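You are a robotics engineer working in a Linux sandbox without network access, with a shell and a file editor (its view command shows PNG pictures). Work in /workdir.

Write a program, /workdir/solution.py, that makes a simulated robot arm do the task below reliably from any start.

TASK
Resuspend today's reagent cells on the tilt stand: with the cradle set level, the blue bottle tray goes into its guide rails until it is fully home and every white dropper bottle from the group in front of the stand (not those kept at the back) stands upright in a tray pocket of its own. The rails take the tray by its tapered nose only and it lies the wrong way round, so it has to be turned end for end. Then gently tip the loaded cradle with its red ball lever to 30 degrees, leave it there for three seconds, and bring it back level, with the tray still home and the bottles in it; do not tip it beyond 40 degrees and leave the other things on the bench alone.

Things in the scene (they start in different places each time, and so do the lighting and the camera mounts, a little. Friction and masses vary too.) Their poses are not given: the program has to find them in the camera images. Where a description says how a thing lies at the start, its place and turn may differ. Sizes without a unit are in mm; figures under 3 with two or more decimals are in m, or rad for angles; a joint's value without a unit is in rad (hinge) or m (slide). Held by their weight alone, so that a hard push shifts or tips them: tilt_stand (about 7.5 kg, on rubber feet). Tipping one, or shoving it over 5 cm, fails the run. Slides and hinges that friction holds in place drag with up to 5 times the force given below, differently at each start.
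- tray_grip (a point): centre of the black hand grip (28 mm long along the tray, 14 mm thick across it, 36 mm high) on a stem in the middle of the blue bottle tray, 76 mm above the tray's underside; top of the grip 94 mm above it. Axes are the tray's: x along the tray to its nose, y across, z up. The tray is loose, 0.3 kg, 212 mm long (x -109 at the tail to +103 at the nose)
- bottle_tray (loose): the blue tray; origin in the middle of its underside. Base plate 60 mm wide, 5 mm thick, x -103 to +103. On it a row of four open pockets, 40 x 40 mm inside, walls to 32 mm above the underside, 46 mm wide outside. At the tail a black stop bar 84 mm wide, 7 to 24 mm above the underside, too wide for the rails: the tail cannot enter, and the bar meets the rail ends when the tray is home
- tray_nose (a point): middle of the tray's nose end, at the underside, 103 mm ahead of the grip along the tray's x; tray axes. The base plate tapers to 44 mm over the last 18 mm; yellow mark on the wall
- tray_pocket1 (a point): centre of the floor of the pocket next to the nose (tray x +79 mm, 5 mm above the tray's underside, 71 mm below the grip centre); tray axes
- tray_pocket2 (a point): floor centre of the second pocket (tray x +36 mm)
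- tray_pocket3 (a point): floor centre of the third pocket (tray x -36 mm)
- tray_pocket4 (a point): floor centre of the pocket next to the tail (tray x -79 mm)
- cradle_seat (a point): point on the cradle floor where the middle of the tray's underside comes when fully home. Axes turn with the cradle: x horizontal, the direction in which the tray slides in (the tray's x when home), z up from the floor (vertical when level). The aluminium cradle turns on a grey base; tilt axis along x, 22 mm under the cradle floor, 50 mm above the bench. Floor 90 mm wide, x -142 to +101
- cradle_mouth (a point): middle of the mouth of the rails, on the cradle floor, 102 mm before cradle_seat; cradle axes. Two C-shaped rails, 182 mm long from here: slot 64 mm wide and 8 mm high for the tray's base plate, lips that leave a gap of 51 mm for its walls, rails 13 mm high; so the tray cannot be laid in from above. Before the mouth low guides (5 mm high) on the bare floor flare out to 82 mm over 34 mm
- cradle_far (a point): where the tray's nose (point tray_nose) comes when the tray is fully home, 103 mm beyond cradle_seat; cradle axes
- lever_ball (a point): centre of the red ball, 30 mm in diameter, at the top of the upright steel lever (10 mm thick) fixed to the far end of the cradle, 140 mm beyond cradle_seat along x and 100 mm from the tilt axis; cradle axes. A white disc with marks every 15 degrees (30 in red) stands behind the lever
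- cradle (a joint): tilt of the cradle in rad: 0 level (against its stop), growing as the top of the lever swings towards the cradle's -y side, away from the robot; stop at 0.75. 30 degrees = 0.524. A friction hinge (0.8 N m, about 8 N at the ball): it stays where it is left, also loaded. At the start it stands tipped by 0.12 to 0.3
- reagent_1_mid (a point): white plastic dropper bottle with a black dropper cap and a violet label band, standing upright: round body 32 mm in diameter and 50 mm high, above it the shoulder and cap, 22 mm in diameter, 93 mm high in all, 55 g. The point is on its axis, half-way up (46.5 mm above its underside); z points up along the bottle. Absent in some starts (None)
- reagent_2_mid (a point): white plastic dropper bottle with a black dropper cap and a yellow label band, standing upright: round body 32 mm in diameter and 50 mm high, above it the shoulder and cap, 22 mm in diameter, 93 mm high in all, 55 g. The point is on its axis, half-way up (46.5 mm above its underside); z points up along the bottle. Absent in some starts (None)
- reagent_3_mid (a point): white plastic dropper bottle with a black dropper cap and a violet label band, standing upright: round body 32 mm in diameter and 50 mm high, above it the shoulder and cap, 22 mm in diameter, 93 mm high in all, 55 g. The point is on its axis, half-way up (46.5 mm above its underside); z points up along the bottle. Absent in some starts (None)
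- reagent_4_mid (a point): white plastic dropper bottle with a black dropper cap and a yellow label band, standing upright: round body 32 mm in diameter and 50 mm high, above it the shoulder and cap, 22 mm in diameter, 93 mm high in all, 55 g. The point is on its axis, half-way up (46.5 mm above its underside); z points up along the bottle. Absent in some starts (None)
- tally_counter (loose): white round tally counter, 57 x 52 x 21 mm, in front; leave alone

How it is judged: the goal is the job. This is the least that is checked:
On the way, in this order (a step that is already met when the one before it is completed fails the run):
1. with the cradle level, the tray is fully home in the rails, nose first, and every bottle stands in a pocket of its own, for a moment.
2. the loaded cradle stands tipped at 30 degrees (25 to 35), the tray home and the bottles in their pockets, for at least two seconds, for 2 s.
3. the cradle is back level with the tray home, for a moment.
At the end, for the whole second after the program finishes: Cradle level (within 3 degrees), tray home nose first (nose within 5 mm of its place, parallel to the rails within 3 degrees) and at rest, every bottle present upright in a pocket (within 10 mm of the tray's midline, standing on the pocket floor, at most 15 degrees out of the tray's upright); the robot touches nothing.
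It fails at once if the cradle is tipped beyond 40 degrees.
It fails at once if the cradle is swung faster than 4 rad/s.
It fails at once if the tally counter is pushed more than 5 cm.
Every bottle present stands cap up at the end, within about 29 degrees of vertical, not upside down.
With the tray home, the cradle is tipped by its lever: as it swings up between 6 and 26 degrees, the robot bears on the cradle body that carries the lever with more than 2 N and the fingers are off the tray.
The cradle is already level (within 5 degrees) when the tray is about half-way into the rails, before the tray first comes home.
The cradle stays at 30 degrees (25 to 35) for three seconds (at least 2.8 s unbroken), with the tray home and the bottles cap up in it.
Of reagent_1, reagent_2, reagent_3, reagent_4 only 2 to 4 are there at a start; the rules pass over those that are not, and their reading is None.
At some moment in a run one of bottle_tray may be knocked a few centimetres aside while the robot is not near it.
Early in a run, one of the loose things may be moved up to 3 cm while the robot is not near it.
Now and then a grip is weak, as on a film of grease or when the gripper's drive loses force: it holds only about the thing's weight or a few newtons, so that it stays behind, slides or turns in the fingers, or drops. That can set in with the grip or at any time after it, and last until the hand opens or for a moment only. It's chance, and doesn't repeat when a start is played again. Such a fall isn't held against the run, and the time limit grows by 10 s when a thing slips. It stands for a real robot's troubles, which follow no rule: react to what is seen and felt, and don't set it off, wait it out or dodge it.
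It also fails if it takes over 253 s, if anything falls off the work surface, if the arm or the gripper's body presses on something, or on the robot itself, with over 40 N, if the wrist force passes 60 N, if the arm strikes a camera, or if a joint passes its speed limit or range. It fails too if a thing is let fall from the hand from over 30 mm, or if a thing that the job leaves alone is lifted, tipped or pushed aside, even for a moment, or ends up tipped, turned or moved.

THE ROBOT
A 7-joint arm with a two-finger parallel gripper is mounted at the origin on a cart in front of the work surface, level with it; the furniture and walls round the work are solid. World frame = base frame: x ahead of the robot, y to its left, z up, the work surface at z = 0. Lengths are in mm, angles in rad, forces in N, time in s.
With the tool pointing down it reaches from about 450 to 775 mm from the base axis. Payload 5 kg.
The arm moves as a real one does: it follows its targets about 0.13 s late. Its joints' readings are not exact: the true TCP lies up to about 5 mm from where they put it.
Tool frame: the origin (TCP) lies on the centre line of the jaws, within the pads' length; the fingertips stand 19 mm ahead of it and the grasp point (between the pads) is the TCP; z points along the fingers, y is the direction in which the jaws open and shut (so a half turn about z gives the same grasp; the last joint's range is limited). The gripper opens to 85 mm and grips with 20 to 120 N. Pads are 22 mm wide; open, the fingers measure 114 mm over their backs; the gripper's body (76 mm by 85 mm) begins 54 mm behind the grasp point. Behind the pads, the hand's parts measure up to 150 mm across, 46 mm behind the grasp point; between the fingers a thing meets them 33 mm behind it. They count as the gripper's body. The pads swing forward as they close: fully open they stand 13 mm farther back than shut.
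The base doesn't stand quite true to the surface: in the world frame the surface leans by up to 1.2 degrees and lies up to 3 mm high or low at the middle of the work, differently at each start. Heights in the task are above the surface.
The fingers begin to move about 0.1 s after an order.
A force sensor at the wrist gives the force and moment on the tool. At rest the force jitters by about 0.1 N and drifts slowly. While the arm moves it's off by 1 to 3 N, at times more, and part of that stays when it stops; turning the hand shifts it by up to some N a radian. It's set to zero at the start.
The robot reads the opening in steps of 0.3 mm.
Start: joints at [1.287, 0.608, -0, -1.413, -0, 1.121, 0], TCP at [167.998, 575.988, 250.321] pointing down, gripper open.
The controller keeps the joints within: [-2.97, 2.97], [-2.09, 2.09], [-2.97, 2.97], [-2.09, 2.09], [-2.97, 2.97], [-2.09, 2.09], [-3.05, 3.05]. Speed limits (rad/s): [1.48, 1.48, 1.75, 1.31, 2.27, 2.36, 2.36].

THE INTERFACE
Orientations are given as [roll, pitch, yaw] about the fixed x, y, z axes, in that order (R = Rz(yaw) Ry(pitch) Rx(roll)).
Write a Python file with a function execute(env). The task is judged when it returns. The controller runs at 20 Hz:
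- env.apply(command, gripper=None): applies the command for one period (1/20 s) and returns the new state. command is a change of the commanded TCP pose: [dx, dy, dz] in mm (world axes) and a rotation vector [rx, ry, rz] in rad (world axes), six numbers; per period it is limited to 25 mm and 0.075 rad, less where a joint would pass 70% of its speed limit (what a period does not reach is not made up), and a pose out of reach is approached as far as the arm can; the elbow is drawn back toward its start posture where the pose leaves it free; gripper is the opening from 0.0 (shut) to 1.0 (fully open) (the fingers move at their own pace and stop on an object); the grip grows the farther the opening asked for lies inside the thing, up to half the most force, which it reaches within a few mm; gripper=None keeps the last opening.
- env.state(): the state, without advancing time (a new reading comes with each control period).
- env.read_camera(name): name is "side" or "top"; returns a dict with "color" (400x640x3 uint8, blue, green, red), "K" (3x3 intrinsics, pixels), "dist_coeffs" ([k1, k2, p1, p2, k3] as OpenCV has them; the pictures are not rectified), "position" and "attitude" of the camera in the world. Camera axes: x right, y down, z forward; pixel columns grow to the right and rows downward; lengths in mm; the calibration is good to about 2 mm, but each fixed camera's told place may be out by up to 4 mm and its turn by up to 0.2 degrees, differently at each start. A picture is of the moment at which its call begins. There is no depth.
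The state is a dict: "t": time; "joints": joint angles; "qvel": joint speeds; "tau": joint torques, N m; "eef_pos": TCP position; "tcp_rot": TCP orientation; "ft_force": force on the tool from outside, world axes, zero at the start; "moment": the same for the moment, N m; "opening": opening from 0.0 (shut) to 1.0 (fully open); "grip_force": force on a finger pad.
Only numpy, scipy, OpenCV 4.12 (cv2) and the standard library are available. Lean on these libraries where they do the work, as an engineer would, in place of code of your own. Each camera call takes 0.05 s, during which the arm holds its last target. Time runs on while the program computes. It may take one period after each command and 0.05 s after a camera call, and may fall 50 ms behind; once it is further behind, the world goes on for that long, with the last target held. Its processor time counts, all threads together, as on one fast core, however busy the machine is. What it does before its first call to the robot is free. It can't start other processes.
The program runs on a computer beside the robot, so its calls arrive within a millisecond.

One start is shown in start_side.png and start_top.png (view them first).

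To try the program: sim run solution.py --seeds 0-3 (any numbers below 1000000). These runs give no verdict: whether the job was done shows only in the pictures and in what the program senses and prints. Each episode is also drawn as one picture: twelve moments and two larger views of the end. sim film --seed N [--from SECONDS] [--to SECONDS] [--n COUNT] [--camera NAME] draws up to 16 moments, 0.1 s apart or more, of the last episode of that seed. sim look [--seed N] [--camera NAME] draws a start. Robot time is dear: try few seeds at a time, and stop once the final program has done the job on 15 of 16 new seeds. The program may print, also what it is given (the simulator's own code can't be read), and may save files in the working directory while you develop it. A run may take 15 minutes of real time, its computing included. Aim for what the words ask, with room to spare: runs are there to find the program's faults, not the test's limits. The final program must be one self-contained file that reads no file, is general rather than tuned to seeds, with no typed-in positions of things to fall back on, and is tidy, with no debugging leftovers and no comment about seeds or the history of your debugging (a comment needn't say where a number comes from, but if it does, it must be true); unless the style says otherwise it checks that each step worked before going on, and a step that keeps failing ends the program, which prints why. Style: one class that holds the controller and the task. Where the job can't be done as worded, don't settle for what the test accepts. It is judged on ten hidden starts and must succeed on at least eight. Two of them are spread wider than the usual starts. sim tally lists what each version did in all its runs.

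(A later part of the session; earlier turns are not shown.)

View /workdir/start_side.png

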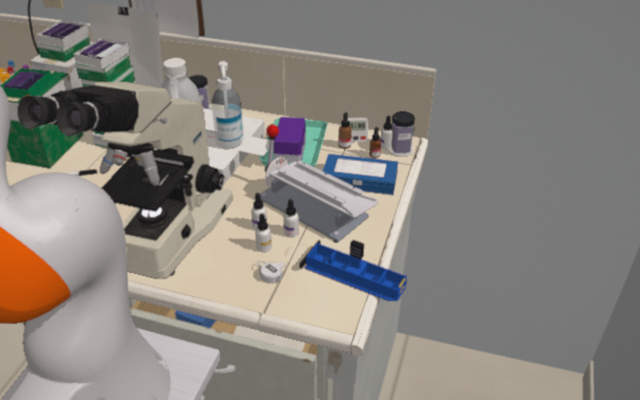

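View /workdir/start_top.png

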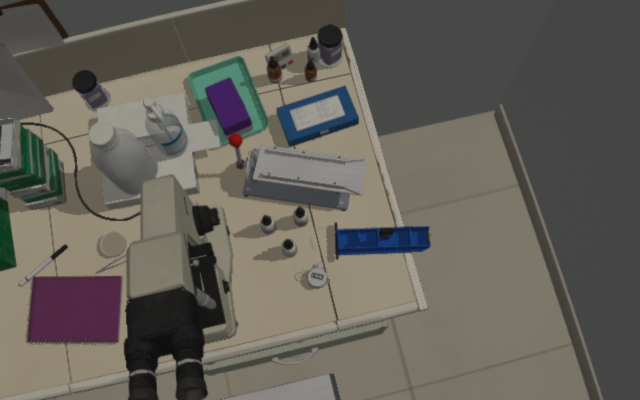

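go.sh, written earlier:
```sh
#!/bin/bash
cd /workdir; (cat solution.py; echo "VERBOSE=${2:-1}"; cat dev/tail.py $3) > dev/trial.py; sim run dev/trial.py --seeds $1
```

```bash
cd /workdir && wc -l solution.py && sed -n 1,480p solution.py
```

```bash
cd /workdir && sed -n 480,1000p solution.py
```

```bash
cd /workdir && cat dev/go.sh dev/tail.py dev/hook_rim.py dev/ed.py dev/lg.py; sim tally
```

```text
1203 solution.py
"""Load the tilt stand with the tray and the reagent bottles, tip it to 30 degrees and back.

Lengths are in mm, angles in rad, forces in N. A frame is a pair (origin, Rotation); a bottle is a
pair (middle of its underside, axis). The hand's attitude is three numbers: the horizontal vector
by which its tips lean out of the vertical, and its yaw.

The microscope's eyepieces overhang the bench beside the upper arm, so most of the work is done
with a leaning hand, which makes the elbow settle away from them. After every step the arm parks,
both cameras look, and the next step is chosen from what they show.
"""
from collections import Counter
from itertools import product

import cv2
import numpy as np
from scipy import ndimage, optimize
from scipy.spatial.transform import Rotation

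X, Y, Z = np.eye(3)
DEG = np.pi / 180
CAMERAS = ("top", "side")


def grid(*coordinates):
    return np.array(list(product(*coordinates)), float)


# Robot
PERIOD = 0.05
STROKE = 85.0
TIP = 19.0                      # fingertips ahead of the TCP
PAD = 11.0                      # half the pads' width
HAND = 280.3                    # wrist to TCP
JOINT_AXES = np.array([Z, Y, Z, -Y, Z, Y, Z])
LINKS = (360, 0, 420, 0, 400, 0, HAND)
JOINT_LIMITS = np.array([2.97, 2.09, 2.97, 2.09, 2.97, 2.09, 3.05])
PARK = (590.0, -1.2, 410.0)     # radius, bearing and height: out of both cameras' way

# Keep-out zones round the microscope, which is a fixture of the bench
EYEPIECE_ZONE = np.array([[159.0, 38.0, 457.0], [319.0, 50.0, 387.0]])
LEFT_LIMIT = -5.0
AMPLE_ROOM = 18.0
LEAST_ROOM = 6.0
CROSSING = (500.0, 520.0)       # radius and height at which the hand passes over it

# Stand, in the frame of the level cradle's seat
BENCH = -72.0
BALL = np.array([140.0, 0.0, 78.0])
BALL_RADIUS = 15.0
LEVER = 100.0
TILT = 30 * DEG

# Tray, in its own frame
WALLS = np.vstack([grid((-102, 102), (-23, 23), [8]), grid((-102, 100), (-23, 23), [32])])
PLATE = np.vstack([grid((-103, 85), (-30, 30), (0, 5)), grid([103], (-22, 22), (0, 5))])
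TAIL = -109.0
STOP_BAR = grid((TAIL, -103), (-42, 42), (7, 24))
BEFORE_BAR = grid((-103, 200), (-150, 150), [24])
HAND_GRIP = grid((-14, 14), (-7, 7), (58, 94))
GRIP_HELD = np.array([0.0, 0.0, 77.0])
GRIP_WIDTH = 14.0
POCKETS = (79.0, 36.0, -36.0, -79.0)
POCKET_FLOOR = 5.0
RIM_SEARCH = ((0, 0), (4, 0), (-4, 0), (0, 5), (0, -5), (5, 7), (5, -7), (-5, -7), (-5, 7),
              (10, 0), (-10, 0))
FEED = (-209.0, -40.0)          # depths in the cradle between which the hand feeds the tray in
LIFT = 112.0                    # clears the bottles and the rails

# Bottle, from its underside
BODY_WIDTH = 32.0
CAP_WIDTH = 22.0
CAP_SEEN = 66.0                 # centre of the cap's dark outline
CAP_HELD = 77.0
FALLEN_SCORE = 0.63             # least match that counts as a fallen bottle


def unit(v):
    return v / np.linalg.norm(v, axis=-1, keepdims=True)


def bearing(v):
    return np.arctan2(v[1], v[0])


def wrap(angle):
    return (angle + np.pi) % (2 * np.pi) - np.pi


def polar(radius, angle, height=0.0):
    return np.array([radius * np.cos(angle), radius * np.sin(angle), height])


def to_world(frame, points):
    return frame[0] + frame[1].apply(points)


def to_local(frame, points):
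    return frame[1].apply(points - frame[0], inverse=True)


def shifted(frame, shift):
    return to_world(frame, shift), frame[1]


def heading_of(frame):
    return bearing(frame[1].apply(X))


def leaning(heading, lean, spin=0.0):
    """The attitude with the tips leaning towards a heading and the jaws across it, then spun."""
    return polar(lean, heading, heading + spin)


def hand_rotation(attitude):
    return (Rotation.from_rotvec([attitude[1], -attitude[0], 0])
            * Rotation.from_euler("xz", [np.pi, attitude[2]]))


def outline(pixels):
    return cv2.convexHull(np.float32(pixels))[:, 0]


def maximise(score, steps, evaluations=200):
    """The local maximum of score nearest the origin, as (place, value)."""
    steps = np.asarray(steps, float)
    simplex = np.vstack([np.zeros(len(steps)), np.eye(len(steps))])
    best = optimize.minimize(lambda u: -score(u * steps), simplex[0], method="Nelder-Mead",
                             options=dict(initial_simplex=simplex, xatol=0.04, fatol=np.inf,
                                          maxfev=evaluations))
    return best.x * steps, -best.fun


class TiltStandJob:
    def __init__(self, env):
        cv2.setNumThreads(1)
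        self.env = env
        self.state = env.state()
        self.rest_joints = np.array(self.state["joints"], float)
        self.pos = np.array(self.state["eef_pos"], float)
        self.attitude = leaning(self.state["tcp_rot"][2], 0)
        self.jaws = STROKE
        self.views = {}
        self.trim = {name: Rotation.identity() for name in CAMERAS}
        self.backdrop = {}
        self.stand = None           # frame of the level cradle's seat
        self.pitch = 0.0            # lean of the bench along the tilt axis
        self.level_reading = 0.0    # tilt that the cameras read with the cradle at its stop
        self.berth = None           # the tray's first place on the bench, turned the right way
        self.home = None            # depth of the tray in the rails when pushed home, as felt
        self.home_seen = None       # the same, as seen
        self.tipped = False
        self.tries = Counter()

    # ------------------------------------------------------------------ cameras

    def look(self, names=CAMERAS):
        for name in names:
            view = dict(self.env.read_camera(name))
            view["rotation"] = self.trim[name] * Rotation.from_euler("xyz", view["attitude"])
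            view["color"] = view["color"].astype(np.float32)
            view["first"] = self.views[name]["first"] if name in self.views else view["color"]
            blue, green, red = cv2.split(view["color"])
            view["value"] = cv2.max(cv2.max(blue, green), red)
            view["hue"] = (green - red) / np.maximum(blue - red, 1)
            view["blue"] = (np.clip(np.minimum(blue - red, 2 * (blue - green)) / 50, 0, 1)
                            * (green > red - 4))
            if name in self.backdrop:
                where, hue = self.backdrop[name]
                view["blue"][where] *= np.clip((hue - view["hue"][where] - 0.03) / 0.06, 0, 1)
            self.views[name] = view

    def project(self, name, points):
        view = self.views[name]
        local = to_local((view["position"], view["rotation"]), np.reshape(points, (-1, 3)))
        pixels, _ = cv2.projectPoints(local, np.zeros(3), np.zeros(3), view["K"],
                                      view["dist_coeffs"])
        return pixels.reshape(np.shape(points)[:-1] + (2,))

    def ray(self, name, pixels):
        view = self.views[name]
        flat = cv2.undistortPoints(np.array(pixels, float).reshape(-1, 1, 2), view["K"],
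                                   view["dist_coeffs"])[:, 0]
        rays = view["rotation"].apply(np.c_[flat, np.ones(len(flat))])
        return unit(rays).reshape(np.shape(pixels)[:-1] + (3,))

    def at_height(self, name, pixels, height):
        eye, rays = self.views[name]["position"], self.ray(name, pixels)
        return eye + rays * (height - eye[2]) / rays[..., 2:]

    def triangulate(self, pixels):
        """The point seen at the two cameras' pixels, and by how much their rays miss."""
        eyes = np.array([self.views[name]["position"] for name in CAMERAS])
        rays = np.array([self.ray(name, pixels[name]) for name in CAMERAS])
        depth = np.linalg.lstsq(np.c_[rays[0], -rays[1]], eyes[1] - eyes[0], rcond=None)[0]
        ends = eyes + depth[:, None] * rays
        return ends.mean(axis=0), np.linalg.norm(ends[0] - ends[1])

    def align_cameras(self, point, pixels):
        """Turn each camera's model so that it sees the point at the given pixel."""
        for name, view in self.views.items():
            turn = Rotation.align_vectors(point - view["position"],
                                          self.ray(name, pixels[name]))[0]
            self.trim[name] = turn * self.trim[name]
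            view["rotation"] = turn * view["rotation"]

    def sample(self, name, layer, pixels):
        image = self.views[name][layer]
        values = cv2.remap(image, np.float32(pixels).reshape(1, -1, 2), None, cv2.INTER_LINEAR,
                           borderMode=cv2.BORDER_REPLICATE)
        return values.reshape(np.shape(pixels)[:-1] + image.shape[2:])

    def seen(self, name, layer, points):
        return self.sample(name, layer, self.project(name, points))

    def blob_centre(self, name, pixel, inside, radius):
        """Sub-pixel centre and area of the patch round a pixel whose colours pass inside()."""
        steps = np.arange(-radius, radius + 0.1, 0.25)
        offsets = np.stack(np.meshgrid(steps, steps), axis=-1)
        mask = inside(self.sample(name, "color", pixel + offsets))
        labels = ndimage.label(mask & (np.linalg.norm(offsets, axis=-1) <= radius))[0]
        mask = labels == labels[len(steps) // 2, len(steps) // 2]
        return pixel + offsets[mask].mean(axis=0), mask.sum() / 16

    # ------------------------------------------------------------------ finding the stand

    def find_ball(self):
        """The lever's ball and its pixels: the round red blob that both cameras see up high."""
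        def is_red(color):
            blue, green, red = cv2.split(color)
            return (0.78 * red - np.maximum(blue, green) > 12) & (2 * (green - blue) < red - green)

        blobs = {}
        for name in CAMERAS:
            mask = np.uint8(is_red(self.views[name]["color"]))
            _, _, stats, centres = cv2.connectedComponentsWithStats(mask)
            blobs[name] = [self.blob_centre(name, centre, is_red, 11)[0]
                           for (_, _, w, h, area), centre in zip(stats, centres)
                           if 45 < area < 280 and area > 0.5 * max(w, h) ** 2]
        pairs = [dict(top=top, side=side) for top in blobs["top"] for side in blobs["side"]]
        for pixels in sorted(pairs, key=lambda pair: self.triangulate(pair)[1]):
            point, miss = self.triangulate(pixels)
            if miss < 25 and 100 < point[2] < 185:
                return point, pixels
        raise RuntimeError("the lever's red ball is not to be seen")

    def find_stand(self, ball):
        """The frame of the level cradle's seat, and the cradle's tilt."""
        def axes(heading):
            return Rotation.from_euler("ZY", [heading, self.pitch])

        along = np.arange(-95, 76, 4)
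        strips = (grid(along, np.arange(-30, 90, 1.5), [0]) - BALL).reshape(len(along), -1, 3)

        def sharpness(heading):
            """The stand's long edges stay crisp only when averaged along its true axis."""
            colors = self.seen("top", "color", ball + strips @ axes(heading).as_matrix().T)
            return np.log(np.square(np.diff(colors.mean(axis=0), axis=0)).sum())

        rough = max(np.arange(30, 120, 1.5) * DEG, key=sharpness)
        near = np.linspace(-2, 2, 17) * DEG
        curve = np.polyfit(near, [sharpness(rough + turn) for turn in near], 2)
        rotation = axes(rough + np.clip(-curve[1] / (2 * curve[0]), near[0], near[-1]))
        rim = grid(along, [45], [-3]) - BALL

        def rim_contrast(tilt):
            """The bright floor's near rim against the shade under it."""
            frame = (ball, rotation * Rotation.from_rotvec(tilt * X))
            inner, outer = (self.seen("top", "value", to_world(frame, rim + side * Y))
                            for side in (-2, 2))
            return np.mean(inner - outer)

        tilt = max(np.arange(-0.08, 0.62, 0.005), key=rim_contrast) - self.level_reading
        level_ball = ball + rotation.apply(self.lever_arm(0) - self.lever_arm(tilt))
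        return (level_ball - rotation.apply(BALL), rotation), tilt

    def track_stand(self):
        """The cradle's tilt; the stand is found afresh if its ball has moved."""
        ball, _ = self.find_ball()
        if np.linalg.norm(ball - self.ball_at(0)) < 1.5:
            return 0.0
        self.stand, tilt = self.find_stand(ball)
        return tilt

    @staticmethod
    def lever_arm(tilt):
        return LEVER * np.array([0, -np.sin(tilt), np.cos(tilt)])

    def ball_at(self, tilt):
        return to_world(self.stand, BALL + self.lever_arm(tilt) - self.lever_arm(0))

    def above_bench(self, point, height=0.0):
        """The point moved to a height above the bench, which passes under stand and berth."""
        _, y, z = to_local(self.stand, np.array([point, self.berth[0]])).T
        slope = np.clip((z[1] - BENCH) / y[1], -1.2 * DEG, 1.2 * DEG)
        return point + (BENCH + slope * y[0] + height - z[0]) * Z

    # ------------------------------------------------------------------ finding the tray

    def note_backdrop(self):
        """Remember the blue things behind the stand, so as not to take them for the tray."""
        for name, view in self.views.items():
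            rows, columns = np.nonzero(cv2.dilate(view["blue"], None) > 0.5)
            points = self.at_height(name, np.c_[columns, rows], 20)
            behind = to_local(self.stand, points)[:, 1] < 30
            where = rows[behind], columns[behind]
            self.backdrop[name] = where, np.minimum(view["hue"][where], 0.6)
            view["blue"][where] = 0

    def step_across(self, name, layer, pixels, reach):
        """Inside minus outside all along a convex outline, and the length of each edge."""
        hull = outline(pixels)
        edges = np.roll(hull, -1, axis=0) - hull
        lengths = np.linalg.norm(edges, axis=1)
        outward = edges[:, None, ::-1] * [1, -1] / lengths[:, None, None]
        along = hull[:, None] + edges[:, None] * np.linspace(0.04, 0.96, 20)[:, None]
        offsets = reach * np.array([-1, -0.4, 0.4, 1])[:, None, None, None]
        values = self.sample(name, layer, along + offsets * outward)
        return (values[0] + values[1] - values[2] - values[3]) / 2, lengths

    def tray_score(self, frame, names, reach, in_rails=False):
        """How well the outlines of the blue body and of the black parts match the pictures."""
        parts = [STOP_BAR, HAND_GRIP, BEFORE_BAR, WALLS] + [PLATE] * (not in_rails)
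        points = to_world(frame, np.vstack(parts))
        score = 0
        for name in names:
            bar, grip, unhidden, body = np.split(self.project(name, points), [8, 16, 20])
            if to_local(frame, self.views[name]["position"])[0] < TAIL:
                area, overlap = cv2.intersectConvexConvex(outline(body), outline(unhidden))
                body = overlap if area > 0 else body
            steps, lengths = self.step_across(name, "blue", body, reach)
            score += 0.6 * np.average(steps.mean(axis=1), weights=lengths)
            for part in (bar, grip):
                steps, lengths = self.step_across(name, "value", part, reach)
                score -= 0.2 * np.average(np.tanh(steps / 60).mean(axis=1), weights=lengths)
        return score / len(names)

    def fit_tray(self, frame, free, names=CAMERAS, reaches=(4, 1.5), in_rails=False):
        """Refine a tray frame in its free coordinates (0-2 shifts, 3-5 turns); None if no match."""
        free = list(free)

        def moved(change):
            full = np.zeros(6)
            full[free] = change
            return to_world(frame, full[:3]), frame[1] * Rotation.from_rotvec(full[3:])

        for reach in reaches:
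            steps = reach * np.array([1.2, 1.2, 1.2, 0.02, 0.012, 0.012])[free]
            change, score = maximise(lambda c: self.tray_score(moved(c), names, reach, in_rails),
                                     steps)
            frame = moved(change)
        return frame if score > 0.3 else None

    def find_tray(self):
        """The frame of the tray outside the rails."""
        mask = cv2.morphologyEx(np.uint8(self.views["top"]["blue"] > 0.7), cv2.MORPH_CLOSE,
                                np.ones((7, 7)))
        count, labels, stats, _ = cv2.connectedComponentsWithStats(mask)
        if count < 2 or stats[1:, 4].max() < 600:
            raise RuntimeError("the blue tray is not to be seen")
        pixels = outline(np.argwhere(labels == 1 + stats[1:, 4].argmax())[:, ::-1])
        guesses = []
        for height, flip in product(range(-10, 100, 8), (0, np.pi)):
            box = cv2.boxPoints(cv2.minAreaRect(
                np.float32(self.at_height("top", pixels, height + 17)[:, :2])))
            side = max(box[1] - box[0], box[2] - box[1], key=np.linalg.norm)
            guesses.append((np.r_[box.mean(axis=0), height],
                            Rotation.from_rotvec((bearing(side) + flip) * Z)))
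        guess = max(guesses, key=lambda frame: self.tray_score(frame, CAMERAS, 5))
        fits = [self.fit_tray((guess[0], guess[1] * Rotation.from_rotvec(flip * Z)),
                              (0, 1, 2, 4, 5)) for flip in (0, np.pi)]
        if not any(fits):
            raise RuntimeError("the tray does not lie with its grip up")
        return max(filter(None, fits), key=lambda frame: self.tray_score(frame, CAMERAS, 2))

    def find_tray_in_rails(self, names=CAMERAS):
        """The tray's frame if it lies in the rails, else None."""
        guess = max((shifted(self.stand, x * X) for x in range(-177, 7, 3)),
                    key=lambda frame: self.tray_score(frame, names, 2, in_rails=True))
        free = (0, 1, 2, 5) if names == CAMERAS else (0, 2)
        tray = self.fit_tray(guess, free, names, (1.5,), in_rails=True)
        if tray is None or np.abs(to_local(self.stand, tray[0])[1:]).max() > 8:
            return None
        return tray if abs(wrap(heading_of(tray) - heading_of(self.stand))) < 5 * DEG else None

    # ------------------------------------------------------------------ finding the bottles

    def dark_spots(self):
        """Pixels of the top view's cap-sized dark blobs on and in front of the stand."""
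        value = self.views["top"]["value"]
        smooth = cv2.GaussianBlur(value, (0, 0), 2)
        depth = 1 - smooth / cv2.GaussianBlur(value + 1, (0, 0), 7)
        peaks = np.argwhere((depth == cv2.dilate(depth, np.ones((9, 9)))) & (depth > 0.22))[:, ::-1]
        circle = np.array([polar(1, angle)[:2] for angle in np.arange(0, 360, 15) * DEG])
        spots = []
        for pixel, point in zip(peaks, self.at_height("top", peaks, 60)):
            x, y, _ = to_local(self.stand, point)
            if point[1] > LEFT_LIMIT - 15 or x < -300 or not -130 < y < 420:
                continue
            dark = smooth[pixel[1], pixel[0]]
            inner, outer = (self.sample("top", "value", pixel + r * circle) for r in (2.8, 6.5))
            span = np.percentile(outer, 60) - dark
            if span < 0.3 * dark or np.percentile(inner, 85) > dark + 0.45 * span:
                continue
            centre, area = self.blob_centre(
                "top", pixel, lambda color: color.max(axis=-1) < dark + 0.3 * span, 7.5)
            if area > 35:
                spots.append(centre)
        return spots

    def spot_at(self, pixel, height):
        """The point seen at a top-view pixel, taken to be at a height above the bench."""
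        rough = self.at_height("top", pixel, height)
        return self.at_height("top", pixel, self.above_bench(rough, height)[2])

    def cap_contrast(self, name, base):
        """How much an upright bottle, were it there, would show a dark cap on a white shoulder."""
        across = unit(np.cross(Z, self.views[name]["position"] - base))
        cap = [base + z * Z + t * across for z, t in ((63, -5), (63, 5), (70, 0), (82, 0))]
        shoulder = [base + polar(13.5, bearing(across) - angle * DEG, 49)
                    for angle in range(30, 151, 30)]
        colors = self.seen(name, "color", np.array(cap + shoulder))
        dark, white = colors[:4].max(axis=1).mean(), np.median(colors[4:].min(axis=1))
        return (white - dark) / (white + dark + 1)

    def find_standing_bottles(self):
        """Bases of the bottles that stand on the bench in front of the stand."""
        found = []
        for pixel in self.dark_spots():
            base = self.spot_at(pixel, CAP_SEEN) - CAP_SEEN * Z
            top = self.cap_contrast("top", base)
            if top < 0.2 or to_local(self.stand, base)[1] < 70:
                continue
            side = max(self.cap_contrast("side", point)
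                       for point in base + grid([0], (-3, 0, 3), (-5, 0, 5)))
            if side > 0.1 and self.fit_lying(pixel)[0] < FALLEN_SCORE:
                found.append((top + side, base))
        found.sort(key=lambda item: -item[0])
        bases = []
        for contrast, base in found:
            if contrast > 0.55 * found[0][0] and all(np.linalg.norm(base - b) > 30 for b in bases):
                bases.append(base)
        return bases

    def filled_pockets(self, tray):
        """The pockets in which a bottle is seen upright."""
        play = grid((-4, 0, 4), (-4, 0, 4), [POCKET_FLOOR])
        return [pocket for pocket in POCKETS
                if any(all(self.cap_contrast(name, base) > 0.15 for name in CAMERAS)
                       for base in to_world(tray, play + pocket * X))]

    def bottle_score(self, centre, axes):
        """How well both pictures match a newly fallen bottle with this cap centre, for each axis."""
        cap = [(61, -5), (61, 5), (67, -5), (67, 5), (75, 0), (82, 0), (89, 0)]
        flanks = grid((78, 87), (-10, 10))
        body = grid((5, 25, 35, 45), (-10, 0, 10))
        inner, outer = (grid((6, 18, 30, 42), (-r, r)) for r in (13.5, 18.5))
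        along, aside = np.vstack([cap, flanks, body, inner, outer]).T[..., None]
        score = 0
        for name in CAMERAS:
            across = unit(np.cross(axes, self.views[name]["position"] - centre))
            pixels = self.project(name, centre + (along - CAP_SEEN) * axes[:, None]
                                  + aside * across[:, None])
            colors = self.sample(name, "color", pixels)
            change = np.linalg.norm(colors - self.sample(name, "first", pixels), axis=2)
            dark, beside, white, inside, outside = np.split(colors, [7, 11, 23, 31], axis=1)
            dark, beside, white = dark.max(axis=2), beside.max(axis=2), white.min(axis=2)
            cues = [(white - dark.mean(axis=1, keepdims=True)) / 70, (beside - dark[:, -1:]) / 70,
                    np.linalg.norm(inside - outside, axis=2) / 60, change[:, 11:23] / 25]
            score = score + sum(np.tanh(cue).mean(axis=1) for cue in cues) / 8
        return score

    def fit_lying(self, pixel):
        """Score and pose of the best bottle lying on the bench with its cap at a top-view pixel."""
        cap = self.spot_at(pixel, BODY_WIDTH / 2)
        axes = np.array([polar(1, turn * DEG) for turn in range(0, 360, 8)])
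        turn = bearing(axes[self.bottle_score(cap, axes).argmax()])
        change, score = maximise(
            lambda c: self.bottle_score(cap + [c[0], c[1], 0], polar(1, turn + c[2])[None])[0],
            [1.5, 1.5, 0.05], 40)
        axis = polar(1, turn + change[2])
```

```text
        axis = polar(1, turn + change[2])
        return score, (cap + [change[0], change[1], 0] - CAP_SEEN * axis, axis)

    def fit_propped(self, pixel):
        """The same for a bottle at any height and slope, as on top of the tray."""
        axes = np.array([polar(np.cos(rise), turn, np.sin(rise))
                         for rise, turn in grid((0, 20, 40, 60), range(0, 360, 12)) * DEG])
        line = np.linspace(self.spot_at(pixel, 10), self.spot_at(pixel, 170), 41)
        value = ndimage.gaussian_filter1d(self.seen("side", "value", line), 1.5)
        caps = line[value == ndimage.minimum_filter1d(value, 9)]
        scores = np.array([self.bottle_score(cap, axes) for cap in caps])
        row, column = np.unravel_index(scores.argmax(), scores.shape)
        cap, axis = caps[row], axes[column]
        change, score = maximise(
            lambda c: self.bottle_score(cap + c[:3], unit(axis + c[None, 3:]))[0],
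            [2, 2, 2, 0.1, 0.1, 0.1], 300)
        axis = unit(axis + change[3:])
        return score, (cap + change[:3] - CAP_SEEN * axis, axis)

    def find_fallen_bottle(self, upright):
        """A bottle that has fallen over, given the bases of those that have not; or None."""
        known = [self.project("top", base + CAP_SEEN * Z) for base in upright]
        fits = [(FALLEN_SCORE, None)]
        for pixel in self.dark_spots():
            new = self.sample("top", "first", pixel).max() > self.sample("top", "value", pixel) + 10
            if new and all(np.linalg.norm(pixel - other) > 6 for other in known):
                lying, propped = self.fit_lying(pixel), self.fit_propped(pixel)
                fits.append(lying if lying[0] > propped[0] - 0.05 else propped)
        return max(fits, key=lambda fit: fit[0])[1]

    # ------------------------------------------------------------------ models of arm and hand

    @staticmethod
    def reachable(yaw, pos):
        """The same yaw, on the turn that the last joint can reach at a place."""
        return bearing(pos) + wrap(yaw - bearing(pos))

    def posture(self, pos, attitude):
        """The joints at which the controller comes to rest at a pose; None if out of reach."""
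        goal = hand_rotation(attitude) * Rotation.from_rotvec(np.pi * Z)
        joints = np.array([bearing(pos) - 0.2, 0.7, 0.2, -1.35, 0.3, 1.2,
                           bearing(pos) - attitude[2]])
        for _ in range(20):
            turn, point, axes, origins = np.eye(3), np.zeros(3), [], []
            turns = Rotation.from_rotvec(JOINT_AXES * joints[:, None]).as_matrix()
            for axis, link, own in zip(JOINT_AXES, LINKS, turns):
                axes.append(turn @ axis)
                origins.append(point)
                turn = turn @ own
                point = point + link * turn[:, 2]
            jacobian = np.c_[np.cross(axes, point - origins) / 1000, axes].T
            error = np.r_[(pos - point) / 1000, (goal * Rotation.from_matrix(turn.T)).as_rotvec()]
            pull = 0.6 * np.r_[0, (self.rest_joints - joints)[1:6], 0]
            inverse = np.linalg.pinv(jacobian)
            joints += np.clip(inverse @ error, -0.4, 0.4) + pull - inverse @ jacobian @ pull
        return joints if np.abs(error).max() < 0.005 else None

    @staticmethod
    def eyepiece_gap(joints):
        """Room between the upper arm, which bulges to the left, and the eyepieces."""
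        along = np.linspace(40, 420, 60)
        arm = np.c_[0 * along, np.interp(along, [40, 200], [54, 0]), along]
        arm = to_world((LINKS[0] * Z, Rotation.from_euler("ZY", joints[:2])), arm)
        distance = np.linalg.norm(arm[:, None] - np.linspace(*EYEPIECE_ZONE, 16), axis=2)
        return (distance - np.linspace(83, 98, 16)).min()

    def arm_room(self, pos, attitude):
        """The eyepiece gap at a pose, or less near a joint's limit or full stretch."""
        joints = self.posture(pos, attitude)
        if joints is None:
            return -100.0
        margin = min((JOINT_LIMITS - np.abs(joints)).min(), -joints[3] - 0.4)
        return min(self.eyepiece_gap(joints), 200 * margin)

    def best_lean(self, degrees, *places):
        """The first lean with ample room for the arm at every (place, heading), or the roomiest."""
        best = (-np.inf, None)
        for lean in np.array(degrees) * DEG:
            room = min(self.arm_room(pos, leaning(heading, lean)) for pos, heading in places)
            best = max(best, (room, lean))
            if room > AMPLE_ROOM:
                break
        if best[0] < LEAST_ROOM:
            raise RuntimeError(f"the arm has no room to work at {places[0][0].round()}")
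        return best[1]

    @staticmethod
    def hand_room(pos, attitude, jaws, points):
        """Room between the hand, taken as a few boxes, and the given points."""
        local = to_local((pos, hand_rotation(attitude)), points)[:, None]
        local[..., :2] = np.abs(local[..., :2])
        half = jaws / 2
        low = np.array([[0, half, -19], [0, half, -40], [0, 0, -60], [0, 0, -95], [0, 0, -200],
                        [0, 0, -350]])
        high = np.array([[PAD, half + 15, TIP], [19, half + 24, -17], [19, half + 33, -28],
                         [19, 65, -50], [38, 43, -54], [75, 75, -190]])
        return np.linalg.norm(local - np.clip(local, low, high), axis=2).min()

    def obstacles(self, bottles):
        """Points on the stand, on the side of the microscope's zone and on the given bottles."""
        along = range(-142, 102, 9)
        stand = np.vstack([grid(along, (-45, 45), [0]), grid(along[4:], (-23, 23), [32]),
                           grid(range(-114, 131, 9), [62], [BENCH + 12]), HAND_GRIP,
                           BALL + grid((-10, 10), (-10, 10), (-70, -40, -10, 10))])
        wall = grid(range(280, 600, 15), [LEFT_LIMIT], range(10, 200, 20))
        surface = np.array([polar(r, a * DEG, z) for a in range(0, 360, 30)
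                            for r, z in ((16, 0), (16, 25), (16, 50), (11, 72), (11, 93))])
        return np.vstack([to_world(self.stand, stand), wall]
                         + [to_world((base, Rotation.align_vectors(axis, Z)[0]), surface)
                            for base, axis in bottles])

    def roomiest(self, options):
        """The best plan of some (merit, pose, plan), once a cramped arm counts against it."""
        best = (-np.inf, None)
        for merit, pose, plan in sorted(options, key=lambda option: -option[0]):
            if merit <= best[0]:
                break
            room = self.arm_room(*pose)
            merit -= max(0, AMPLE_ROOM - room)
            if room > LEAST_ROOM and merit > best[0]:
                best = merit, plan
        return best[1]

    # ------------------------------------------------------------------ moving and feeling

    @property
    def force(self):
        return np.array(self.state["ft_force"], float)

    @property
    def opening(self):
        return STROKE * self.state["opening"]

    def holds(self, width):
        return abs(self.opening - width) < 4

    def step(self, pos, attitude=None):
        attitude = self.attitude if attitude is None else attitude
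        turn = hand_rotation(attitude) * hand_rotation(self.attitude).inv()
        self.state = self.env.apply(np.r_[pos - self.pos, turn.as_rotvec()],
                                    gripper=self.jaws / STROKE)
        self.pos, self.attitude = pos, attitude

    def wait(self, seconds):
        for _ in range(round(seconds / PERIOD)):
            self.step(self.pos)

    def settle(self):
        """Let the arm catch up, and make up whatever the controller's speed limits cut off."""
        for _ in range(15):
            for _ in range(8):
                self.step(self.pos)
                actual = Rotation.from_euler("xyz", self.state["tcp_rot"])
                error = np.r_[self.pos - self.state["eef_pos"],
                              (hand_rotation(self.attitude) * actual.inv()).as_rotvec()]
                size = max(np.linalg.norm(error[:3]), HAND * np.linalg.norm(error[3:]))
                if size < 0.8:
                    return
            if np.linalg.norm(self.force) > 8:
                return
            self.state = self.env.apply(error * min(1, 6 / size))
        raise RuntimeError(f"the arm cannot reach {self.pos.round()}")

    def move(self, pos, attitude=None, speed=260.0, settle=True, guard=np.inf):
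        """Move smoothly, round the base; False if a force beyond the guard ends the move early."""
        start, first, zero = self.pos, self.attitude, self.force
        last = first if attitude is None else attitude
        wrists = [p - HAND * hand_rotation(a).apply(Z) - LINKS[0] * Z
                  for p, a in ((start, first), (pos, last))]
        distance = np.linalg.norm(pos - start)
        duration = max(distance / speed, np.sqrt(distance / 300), np.abs(last - first).max(),
                       np.linalg.norm(wrists[1] - wrists[0]) / 250,
                       np.linalg.norm((last - first)[:2]) / 0.55,
                       np.ptp(np.linalg.norm(wrists, axis=1)) / 120, PERIOD)
        ends = np.array([[np.hypot(p[0], p[1]), bearing(p), p[2]] for p in (start, pos)])
        progress, trail = 0.0, [start, start]
        while progress < 1:
            progress = min(1.0, progress + self.pace() * PERIOD / duration)
            u = progress ** 2 * (3 - 2 * progress)
            self.step(polar(*(ends[0] + u * (ends[1] - ends[0]))), first + u * (last - first))
            if np.linalg.norm(self.force - zero) > guard:
                self.step(trail[-2])
                self.settle()
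                return False
            trail.append(np.array(self.state["eef_pos"], float))
        if settle:
            self.settle()
        return True

    def pace(self):
        """Slows a move that closes in on the eyepieces, giving the elbow time to swing away."""
        joints, speeds = np.array(self.state["joints"]), np.array(self.state["qvel"])
        now, soon = self.eyepiece_gap(joints), self.eyepiece_gap(joints + 0.3 * speeds)
        return np.interp(soon, [10, 18], [0.15, 1]) if soon < now - 0.5 else 1.0

    def rise(self, height, speed=260.0):
        if self.pos[2] < height:
            self.move(np.r_[self.pos[:2], height], speed=speed, settle=False)

    @staticmethod
    def give(force, slack=1.0):
        """How far the hand yields to a force in one period."""
        return np.clip(0.012 * (force - np.clip(force, -slack, slack)), -0.3, 0.3)

    def set_jaws(self, width, yielding=False):
        """Move the fingers until they rest; a yielding hand centres itself on what they meet."""
        self.jaws = width
        zero, across, widths = self.force, hand_rotation(self.attitude).apply(Y), []
        while len(widths) < 8 or (np.ptp(widths[-4:]) > 0.4 and len(widths) < 50):
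            self.step(self.pos + yielding * across * self.give((self.force - zero) @ across))
            widths.append(self.opening)

    def grip(self, width):
        """Close on a thing of the given width; whether it is firmly held."""
        self.set_jaws(width - 12, yielding=True)
        return self.holds(width) and self.state["grip_force"] > 15

    def touch(self, direction, reach, speed=9.0, threshold=2.5):
        """Advance until something is felt; the TCP's place there, or None."""
        zero = self.force
        steps = int(reach / (speed * PERIOD))
        for count in range(steps + 4):
            self.step(self.pos + (count < steps) * speed * PERIOD * direction)
            if (zero - self.force) @ direction > threshold:
                contact = np.array(self.state["eef_pos"], float)
                self.step(contact - 0.12 * threshold * direction)
                self.wait(0.2)
                return contact
        return None

    def cross_over(self):
        """From the start pose over the microscope to the side where the work is."""
        self.move(polar(CROSSING[0], bearing(self.pos), CROSSING[1]), settle=False)
        self.move(polar(CROSSING[0], -0.6, CROSSING[1]), leaning(0.6, 0), settle=False)
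        self.move(polar(620, -0.45, 220), leaning(0.4, 48 * DEG), settle=False)
        self.wait(2.0)

    def park(self):
        """Take the arm out of the cameras' way and look."""
        self.rise(215)
        self.move(polar(*PARK), leaning(PARK[1] + 90 * DEG, 12 * DEG))
        self.look()

    # ------------------------------------------------------------------ the lever

    def lever_attitude(self):
        """The least lean that keeps the arm off the eyepieces; the spin clears the bottles."""
        for lean in np.arange(42, 56, 2) * DEG:
            attitude = leaning(bearing(self.ball_at(0)) + 45 * DEG, lean, 15 * DEG)
            if self.arm_room(self.ball_at(TILT), attitude) > AMPLE_ROOM + 2:
                return attitude
        raise RuntimeError("the lever cannot be reached past the microscope")

    def calibrate(self, ball, pixels):
        """Feel the ball from three sides and bring the cameras into line with the arm."""
        attitude = self.lever_attitude()
        up, across, ahead = hand_rotation(attitude).as_matrix().T

        def feel(direction, standoff):
            contact = self.touch(direction, 30)
            if contact is None:
                raise RuntimeError("the lever's ball is not felt where it is seen")
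            return ball + direction * ((contact - ball) @ direction + standoff + BALL_RADIUS)

        self.jaws = 58
        self.move(ball + 60 * Z, attitude, speed=160, settle=False)
        self.move(ball, speed=50)
        ball = feel(-across, -self.opening / 2)
        self.move(ball - 47 * ahead, speed=70, settle=False)
        self.set_jaws(0)
        ball = feel(ahead, TIP)
        self.move(ball - 42 * ahead + 39 * up, settle=False)
        self.move(ball - 6 * ahead + 39 * up)
        ball = feel(-up, PAD)
        self.move(self.pos + 15 * up, settle=False)
        self.align_cameras(ball, pixels)
        return ball

    def feel_pitch(self):
        """Touch the cradle's floor before the mouth, to learn how the bench leans."""
        spot = -125 * X
        attitude = leaning(heading_of(self.stand), 25 * DEG)
        pos = to_world(self.stand, spot) - hand_rotation(attitude).apply([-PAD, 0, TIP])
        self.jaws = 0
        self.move(pos + 70 * Z, attitude, settle=False)
        self.move(pos + 10 * Z, speed=90)
        contact = self.touch(-Z, 22)
        if contact is None:
            raise RuntimeError("the cradle's floor is not felt where it is seen")
        self.pitch += (contact[2] - pos[2]) / (BALL[0] - spot[0])

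    def take_lever(self, tilt):
        """Hold the ball lightly, so that it can turn in the fingers; returns the force's zero."""
        attitude = self.lever_attitude()
        pos = self.ball_at(tilt) - hand_rotation(attitude).apply([-1, 0, 9])
        self.jaws = 42
        if bearing(self.pos) < bearing(pos) - 0.3:
            self.move(polar(np.hypot(*pos[:2]), bearing(pos) - 0.25, 250), attitude, settle=False)
            self.wait(1.0)
        self.move(pos + 65 * Z, attitude, speed=130)
        self.move(pos, speed=45)
        zero = self.force
        self.set_jaws(2 * BALL_RADIUS - 2.5, yielding=True)
        return zero

    def holds_ball(self):
        return self.holds(2 * BALL_RADIUS) and self.state["grip_force"] > 0.5

    def release_lever(self):
        self.set_jaws(40)
        self.rise(self.pos[2] + 70, speed=90)

    def swing(self, tilt, goal, zero):
        """Carry the ball along its arc to the goal, or to the cradle's stop if that comes first."""
        sense, start, drags = np.sign(goal - tilt), tilt, []
        while sense * (goal - tilt) > 1e-6 and self.holds_ball():
            rate = np.clip(3 * min(abs(tilt - start), tilt - 0.05, abs(goal - tilt)), 0.06, 0.2)
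            after = tilt + sense * min(rate * PERIOD, abs(goal - tilt))
            advance = self.ball_at(after) - self.ball_at(tilt)
            load = self.force - zero
            drags.append(-load @ unit(advance))
            stopped = tilt < 0.03 and start - tilt > 0.045 and drags[-1] > drags[-6] + 3.5
            if stopped or np.linalg.norm(load) > 50:
                break
            if drags[-1] > 24:
                self.jaws = 2 * BALL_RADIUS - 5
            self.step(self.pos + advance + self.give(load + drags[-1] * unit(advance)))
            tilt = after
        for _ in range(12):
            self.step(self.pos + self.give(self.force - zero))
        return self.holds_ball()

    def felt_tilt(self):
        """The tilt at which the ball's arc passes midway between the jaws."""
        across = hand_rotation(self.attitude).apply(Y)
        return min(np.arange(-0.1, 0.75, 0.004),
                   key=lambda tilt: abs((self.ball_at(tilt) - self.state["eef_pos"]) @ across))

    def level_cradle(self, tilt):
        self.swing(tilt, -0.08, self.take_lever(tilt))
        self.release_lever()

    def tip_cradle(self):
        zero = self.take_lever(0)
        held = self.swing(0, TILT + 0.02, zero)
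        if held and abs(self.felt_tilt() - TILT) > 1.5 * DEG:
            held = self.swing(self.felt_tilt(), TILT + 0.02, zero)
        if held and abs(self.felt_tilt() - TILT) < 3 * DEG:
            self.wait(3.0)
            self.tipped = True
        self.swing(self.felt_tilt(), -0.08, zero)
        self.release_lever()

    # ------------------------------------------------------------------ the tray

    def recheck_tray(self, tray):
        """The side camera's fix on a tray on the bench, or None if it is no longer there."""
        self.look(["side"])
        now = self.fit_tray(tray, (0, 1, 5), ["side"])
        return now if now and np.linalg.norm(now[0] - tray[0]) < 8 else None

    def grip_tray(self, tray, lean):
        pos = to_world(tray, GRIP_HELD)
        heading = self.reachable(heading_of(tray), pos)
        self.jaws = 50
        self.move(np.r_[pos[:2], max(pos[2] + 60, 190)], leaning(heading, lean), settle=False)
        self.move(pos + 55 * Z)
        return bool(self.recheck_tray(tray) and self.move(pos, speed=45, guard=6)
                    and self.grip(GRIP_WIDTH))

    def set_tray_down(self, lean):
        """Carry the tray to its berth, lower it until the bench takes its weight, and let go."""
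        rest = to_world(self.berth, GRIP_HELD)
        if self.holds(GRIP_WIDTH):
            self.move(np.r_[rest[:2], self.pos[2]], leaning(heading_of(self.berth), lean),
                      speed=150)
        if not self.holds(GRIP_WIDTH):
            return False
        unslipped = self.tray_in_hand((self.pos - GRIP_HELD, self.berth[1]))
        margin = 8 if unslipped else 45
        self.move(rest + margin * Z, speed=100 if unslipped else 40)
        self.touch(-Z, margin + 8, speed=10, threshold=4)
        if self.pos[2] > rest[2] + 5:
            self.touch(-Z, self.pos[2] - rest[2], speed=12, threshold=15)
        self.set_jaws(34)
        return True

    def turn_tray(self, tray, feeding_lean):
        """Turn the tray end for end above its neighbours and grip it anew with a leaning hand."""
        pos, rest = to_world(tray, GRIP_HELD), to_world(self.berth, GRIP_HELD)
        heading = heading_of(self.berth)
        lean = self.best_lean(range(0, -19, -3), (pos, self.reachable(heading_of(tray), pos)),
                              (rest, heading))
        if not self.grip_tray(tray, lean):
            return None
        self.rise(rest[2] + LIFT, speed=130)
        tray = self.set_tray_down(lean) and self.recheck_tray(self.berth)
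        if tray and self.move(rest, leaning(heading, feeding_lean), guard=8):
            return tray if self.grip(GRIP_WIDTH) else None
        return None

    def tray_in_hand(self, expected):
        """Whether the side camera shows the tray still sitting in the hand as it was gripped."""
        self.look(["side"])
        tray = self.fit_tray(expected, (0, 2, 4), ["side"])
        return bool(tray and np.linalg.norm(tray[0] - expected[0]) < 7
                    and (tray[1] * expected[1].inv()).magnitude() < 3.5 * DEG)

    def slide_in(self, offset):
        """Put the nose down between the guides and feed the tray into the rails, yielding."""
        zero, forward = self.force, self.stand[1].apply(X)
        if self.touch(-Z, 22, threshold=2) is None:
            return False
        self.move(self.pos + 0.6 * Z)
        for _ in range(300):
            depth = to_local(self.stand, self.pos)[0] - offset
            load = self.stand[1].apply(self.force - zero, inverse=True)
            if depth > FEED[1] or load[0] < -15 or not self.holds(GRIP_WIDTH):
                break
            speed = np.interp(np.linalg.norm(load), [3, 10], [25 if depth < -175 else 45, 6])
            self.step(self.pos + speed * PERIOD * forward
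                      + self.stand[1].apply(2 * self.give(load * [0, 1, 1], 1.5)))
        self.step(self.pos - 1.5 * forward)
        self.wait(0.15)
        return depth > -125

    def insert_tray(self, tray):
        """Take the tray, turned if need be, most of the way into the rails; else put it back."""
        heading = heading_of(self.stand)
        lean = self.best_lean((30, 26, 34, 22, 38, 18, 14, 10, 6),
                              *((to_world(self.stand, GRIP_HELD + x * X), heading) for x in FEED))
        if abs(wrap(heading_of(tray) - heading_of(self.berth))) > 25 * DEG:
            tray = self.turn_tray(tray, lean)
        elif not self.grip_tray(tray, lean):
            return
        if tray is None:
            return
        offset = to_local(tray, self.pos)[0]
        before = shifted(self.stand, [FEED[0], 0, 10])
        start = to_world(before, GRIP_HELD + offset * X)
        height = max(self.berth[0][2] + GRIP_HELD[2] + LIFT, self.pos[2] + 20)
        self.rise(height, speed=130)
        if not self.holds(GRIP_WIDTH):
            return
        self.move(np.r_[start[:2], height], leaning(heading, lean), speed=150)
        if self.tray_in_hand((before[0] + self.pos - start, before[1])):
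            self.move(start)
            if self.slide_in(offset) or not self.holds(GRIP_WIDTH):
                return
            self.move(np.r_[start[:2], self.pos[2]], speed=30, guard=25)
        if self.holds(GRIP_WIDTH):
            self.rise(height + 20, speed=130)
            self.set_tray_down(lean)

    def push_tray_home(self, tray):
        """Push on the stop bar with shut fingers until it meets the rails."""
        heading, forward = heading_of(self.stand), self.stand[1].apply(X)
        lean = self.best_lean((25, 21, 28, 17, 13), *(
            (to_world(frame, [TAIL - 28, 0, 29]), heading) for frame in (tray, self.stand)))
        attitude = leaning(heading, lean)
        corner = hand_rotation(attitude).apply([PAD, 0, TIP])

        def behind(frame):
            depth = to_local(self.stand, frame[0])[0]
            return to_world(self.stand, [depth + TAIL - 10, 0, 16]) - corner, depth

        self.jaws, self.home, self.home_seen = 0, None, None
        self.move(np.r_[behind(tray)[0][:2], 215], attitude, settle=False)
        self.look(["side"])
        start, depth = behind(self.find_tray_in_rails(("side",)) or tray)
        self.move(start + 45 * Z, speed=130, settle=False)
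        if not self.move(start, speed=50, guard=7):
            return
        self.touch(forward, 4 - depth, speed=25, threshold=12)
        contact = self.touch(forward, 20, threshold=10)
        if contact is not None:
            depth = to_local(self.stand, contact + corner)[0] - TAIL - 0.7
            self.home = depth if abs(depth) < 5 else None
        self.move(self.pos - 8 * forward, settle=False)

    def is_home(self, tray):
        """Whether the tray was felt to come home, and is still seen where it came to rest."""
        depth = to_local(self.stand, tray[0])[0]
        if self.home is None or depth < self.home - 7:
            return False
        if self.home_seen is None:
            self.home_seen = depth
        return depth > self.home_seen - 2.5

    # ------------------------------------------------------------------ the bottles

    def plan_loading(self, target, skew, bases, others):
        """Which bottle to take next, and the hand's attitudes at the bottle and at the pocket."""
        for lean in np.arange(34, 52, 2) * DEG:
            placing = leaning(heading_of(self.stand) - skew, lean)
            if self.arm_room(target, placing) < AMPLE_ROOM:
                continue
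            options = []
            for base in bases:
                points = self.obstacles([(b, Z) for b in bases if b is not base] + others)
                for turn in range(52, 133, 10):
                    pose = base + CAP_HELD * Z, leaning(bearing(base) + turn * DEG, lean)
                    room = min(self.hand_room(*pose, 42, points), 15)
                    if room > 2:
                        merit = room - 0.03 * abs(turn - 82) - 0.002 * base[1]
                        options.append((merit, pose, (base, pose[1], placing)))
            plan = self.roomiest(options)
            if plan:
                return plan
        raise RuntimeError("there is no room for the hand at any of the remaining bottles")

    def lower_bottle(self, target):
        """Lower the bottle onto the pocket's floor, feeling for the opening if it meets the rim.

        A bottle that has slid in the fingers stops as early on the floor, but has walls round it.
        """
        def blocked(axis, shift):
            direction = self.stand[1].apply(axis)
            way = (target - self.pos) @ direction + shift
            return abs(way) > 1 and self.touch(np.sign(way) * direction, abs(way)) is not None
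```

```text
#!/bin/bash
cd /workdir; (cat solution.py; echo "VERBOSE=${2:-1}"; cat dev/tail.py $3) > dev/trial.py; sim run dev/trial.py --seeds $1

# ---- development wrapper: logs calls, states and views
import pickle, traceback, functools
np.set_printoptions(precision=1,suppress=True,linewidth=200)
def _f(j,v):
    if isinstance(v,tuple) and len(v)==2 and isinstance(v[1],Rotation):
        return f"F({v[0]} {v[1].as_euler('ZYX',True)} loc{to_local(j.stand,v[0]) if j.stand else ''})"
    if isinstance(v,(tuple,list)): return '('+', '.join(_f(j,x) for x in v)+')'
    if isinstance(v,dict): return '{}'
    if isinstance(v,(float,np.floating)): return f'{v:.3f}'
    return str(v)
class _Env:
    def __init__(s,e): s.e=e; s.log=[]; s.shots=[]; s.tag=''; s.j=None
    def state(s): return s.e.state()
    def apply(s,c,gripper=None):
        r=s.e.apply(c,gripper); s.log.append(dict(r,tag=s.tag,cmd=s.j.pos+c[:3],jaws=s.j.jaws)); return r
    def read_camera(s,n):
        r=s.e.read_camera(n); s.shots.append((s.j.state['t'],n,r)); return r
def execute(env):
    e=_Env(env); j=TiltStandJob(e); e.j=j; out=[]
    def wrapm(name):
        f=getattr(j,name)
        def g(*a,**k):
            old=e.tag; e.tag=name; n=len(e.log); t=j.state['t']
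            try: r=f(*a,**k)
            finally: e.tag=old
            L=e.log[n:]; x=''
            if L: x=f" | Fmax {max(np.linalg.norm(l['ft_force']) for l in L):.0f} open {j.opening:.1f} grip {j.state['grip_force']:.0f}"
            if name=='touch' and r is not None: x+=f' loc{to_local(j.stand,r)}'
            out.append(f"{t:.1f}-{j.state['t']:.1f} {name} -> {_f(j,r)}{x}")
            return r
        setattr(j,name,g)
    for n in dir(TiltStandJob):
        if n.startswith(('find_','plan_')) or n in 'touch calibrate swing take_lever lever_attitude feel_pitch grip_tray turn_tray insert_tray push_tray_home load_bottle filled_pockets slide_in lower_bottle felt_tilt tray_in_hand bottle_in_hand right_bottle set_tray_down level_cradle tip_cradle'.split(): wrapm(n)
    if 'HOOK' in globals(): HOOK(j)
    try: j.run(); out.append('END OK')
    except RuntimeError as r: out.append(f'STOPPED {r}')
    except Exception: out.append(traceback.format_exc())
    finally:
        k=int(abs(e.shots[0][2]['position'][0])*1000)%100000
        pickle.dump(dict(log=e.log,shots=e.shots,trim=j.trim,stand=j.stand,pitch=j.pitch,berth=j.berth,backdrop=j.backdrop),open(f'/workdir/data/r{k}.pkl','wb'))
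        open(f'/workdir/data/r{k}.txt','w').write('\n'.join(out)+'\n')
        g=[(round(j.eyepiece_gap(l['joints']),1),round(l['t'],1),l['tag']) for l in e.log[::3] if l['joints'][0]<.5]
        print('id',k,'mingap',min(g),dict(j.tries))
        print('\n'.join(out if VERBOSE else out[-3:]))
def HOOK(j):
    lower=j.lower_bottle; n=[0]
    def lower_bottle(t):
        n[0]+=1
        if n[0]==1:
            t=t+j.stand[1].apply([6.5,0,0]); j.move(np.r_[t[:2],j.pos[2]])
        if n[0]==2:
            t=t+j.stand[1].apply([0,7,0]); j.move(np.r_[t[:2],j.pos[2]]); j.touch(-Z,60,speed=14); return True
        return lower(t)
    j.lower_bottle=lower_bottle
s=open('/workdir/solution.py').read()
def rep(a,b):
    global s
    assert s.count(a)==1,(s.count(a),a); s=s.replace(a,b)
def cut(a,b,new):
    global s
    i=s.index(a); j=s.index(b,i) if b else len(s); s=s[:i]+new+s[j:]
def save(): open('/workdir/solution.py','w').write(s)
import sys; from off import *
def run(k): return pickle.load(open(f'/workdir/data/r{k}.pkl','rb'))
def job(d,t):
    v={}
    for tt,n,r in d['shots']:
        if tt<=t+.01: v[n]=[r]
    j=TiltStandJob(Fake(v)); j.trim=d['trim']; j.stand=d['stand']; j.pitch=d['pitch']; j.backdrop=d['backdrop']; j.look()
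    for n in CAMERAS: j.views[n]['first']=[r for tt,m,r in d['shots'] if m==n][0]['color'].astype(np.float32)
    j.berth=d.get('berth') or (job(d,.2).berth if t>.3 else j.find_tray())
    return j
if __name__=='__main__':
    d=run(sys.argv[1]); a,b=map(float,sys.argv[2:4]); st=int(sys.argv[4]) if len(sys.argv)>4 else 1
    R=d['stand'][1]
    for l in [l for l in d['log'] if a<=l['t']<=b][::st]:
        print(f"{l['t']:.2f} {l['tag'][:8]}",to_local(d['stand'],l['eef_pos']),'err',R.inv().apply(l['cmd']-l['eef_pos']),'F',R.inv().apply(l['ft_force']),'M',(R.inv().apply(l['moment'])*1000).round().astype(int),f"{l['opening']*85:.1f} {l['grip_force']:.0f}")
versions 1-1: 12 runs
version 2, dev/e1.py: 1 runs, on seeds 0; peak wrist force 42 N, highest fall 0 mm, largest shift of a thing to be left alone 0 mm
version 3, dev/e2.py: 1 runs, on seeds 0; peak wrist force 2 N, highest fall 0 mm, largest shift of a thing to be left alone 0 mm
version 4, dev/e3.py: 1 runs, on seeds 0; peak wrist force 3 N, highest fall 0 mm, largest shift of a thing to be left alone 0 mm
version 5, dev/trial.py: 1 runs, on seeds 1; peak wrist force 24 N, highest fall 0 mm, largest shift of a thing to be left alone 0 mm
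version 6, dev/trial.py: 1 runs, on seeds 1; peak wrist force 23 N, highest fall 0 mm, largest shift of a thing to be left alone 0 mm
version 7, dev/trial.py: 1 runs, on seeds 1; peak wrist force 23 N, highest fall 13 mm, largest shift of a thing to be left alone 0 mm
version 8, dev/trial.py: 1 runs, on seeds 1; peak wrist force 24 N, highest fall 0 mm, largest shift of a thing to be left alone 0 mm
version 9, dev/trial.py: 4 runs, on seeds 2-5; peak wrist force 24 N, highest fall 1 mm, largest shift of a thing to be left alone 0 mm
version 10, dev/trial.py: 2 runs, on seeds 7,9; peak wrist force 23 N, highest fall 8 mm, largest shift of a thing to be left alone 0 mm
version 11, dev/trial.py: 1 runs, on seeds 9; peak wrist force 47 N, highest fall 10 mm, largest shift of a thing to be left alone 0 mm
version 12, dev/trial.py: 1 runs, on seeds 10; peak wrist force 25 N, highest fall 1 mm, largest shift of a thing to be left alone 0 mm
version 13, dev/trial.py: 1 runs, on seeds 7; peak wrist force 22 N, highest fall 7 mm, largest shift of a thing to be left alone 0 mm
The program as it stands hasn't run.
```

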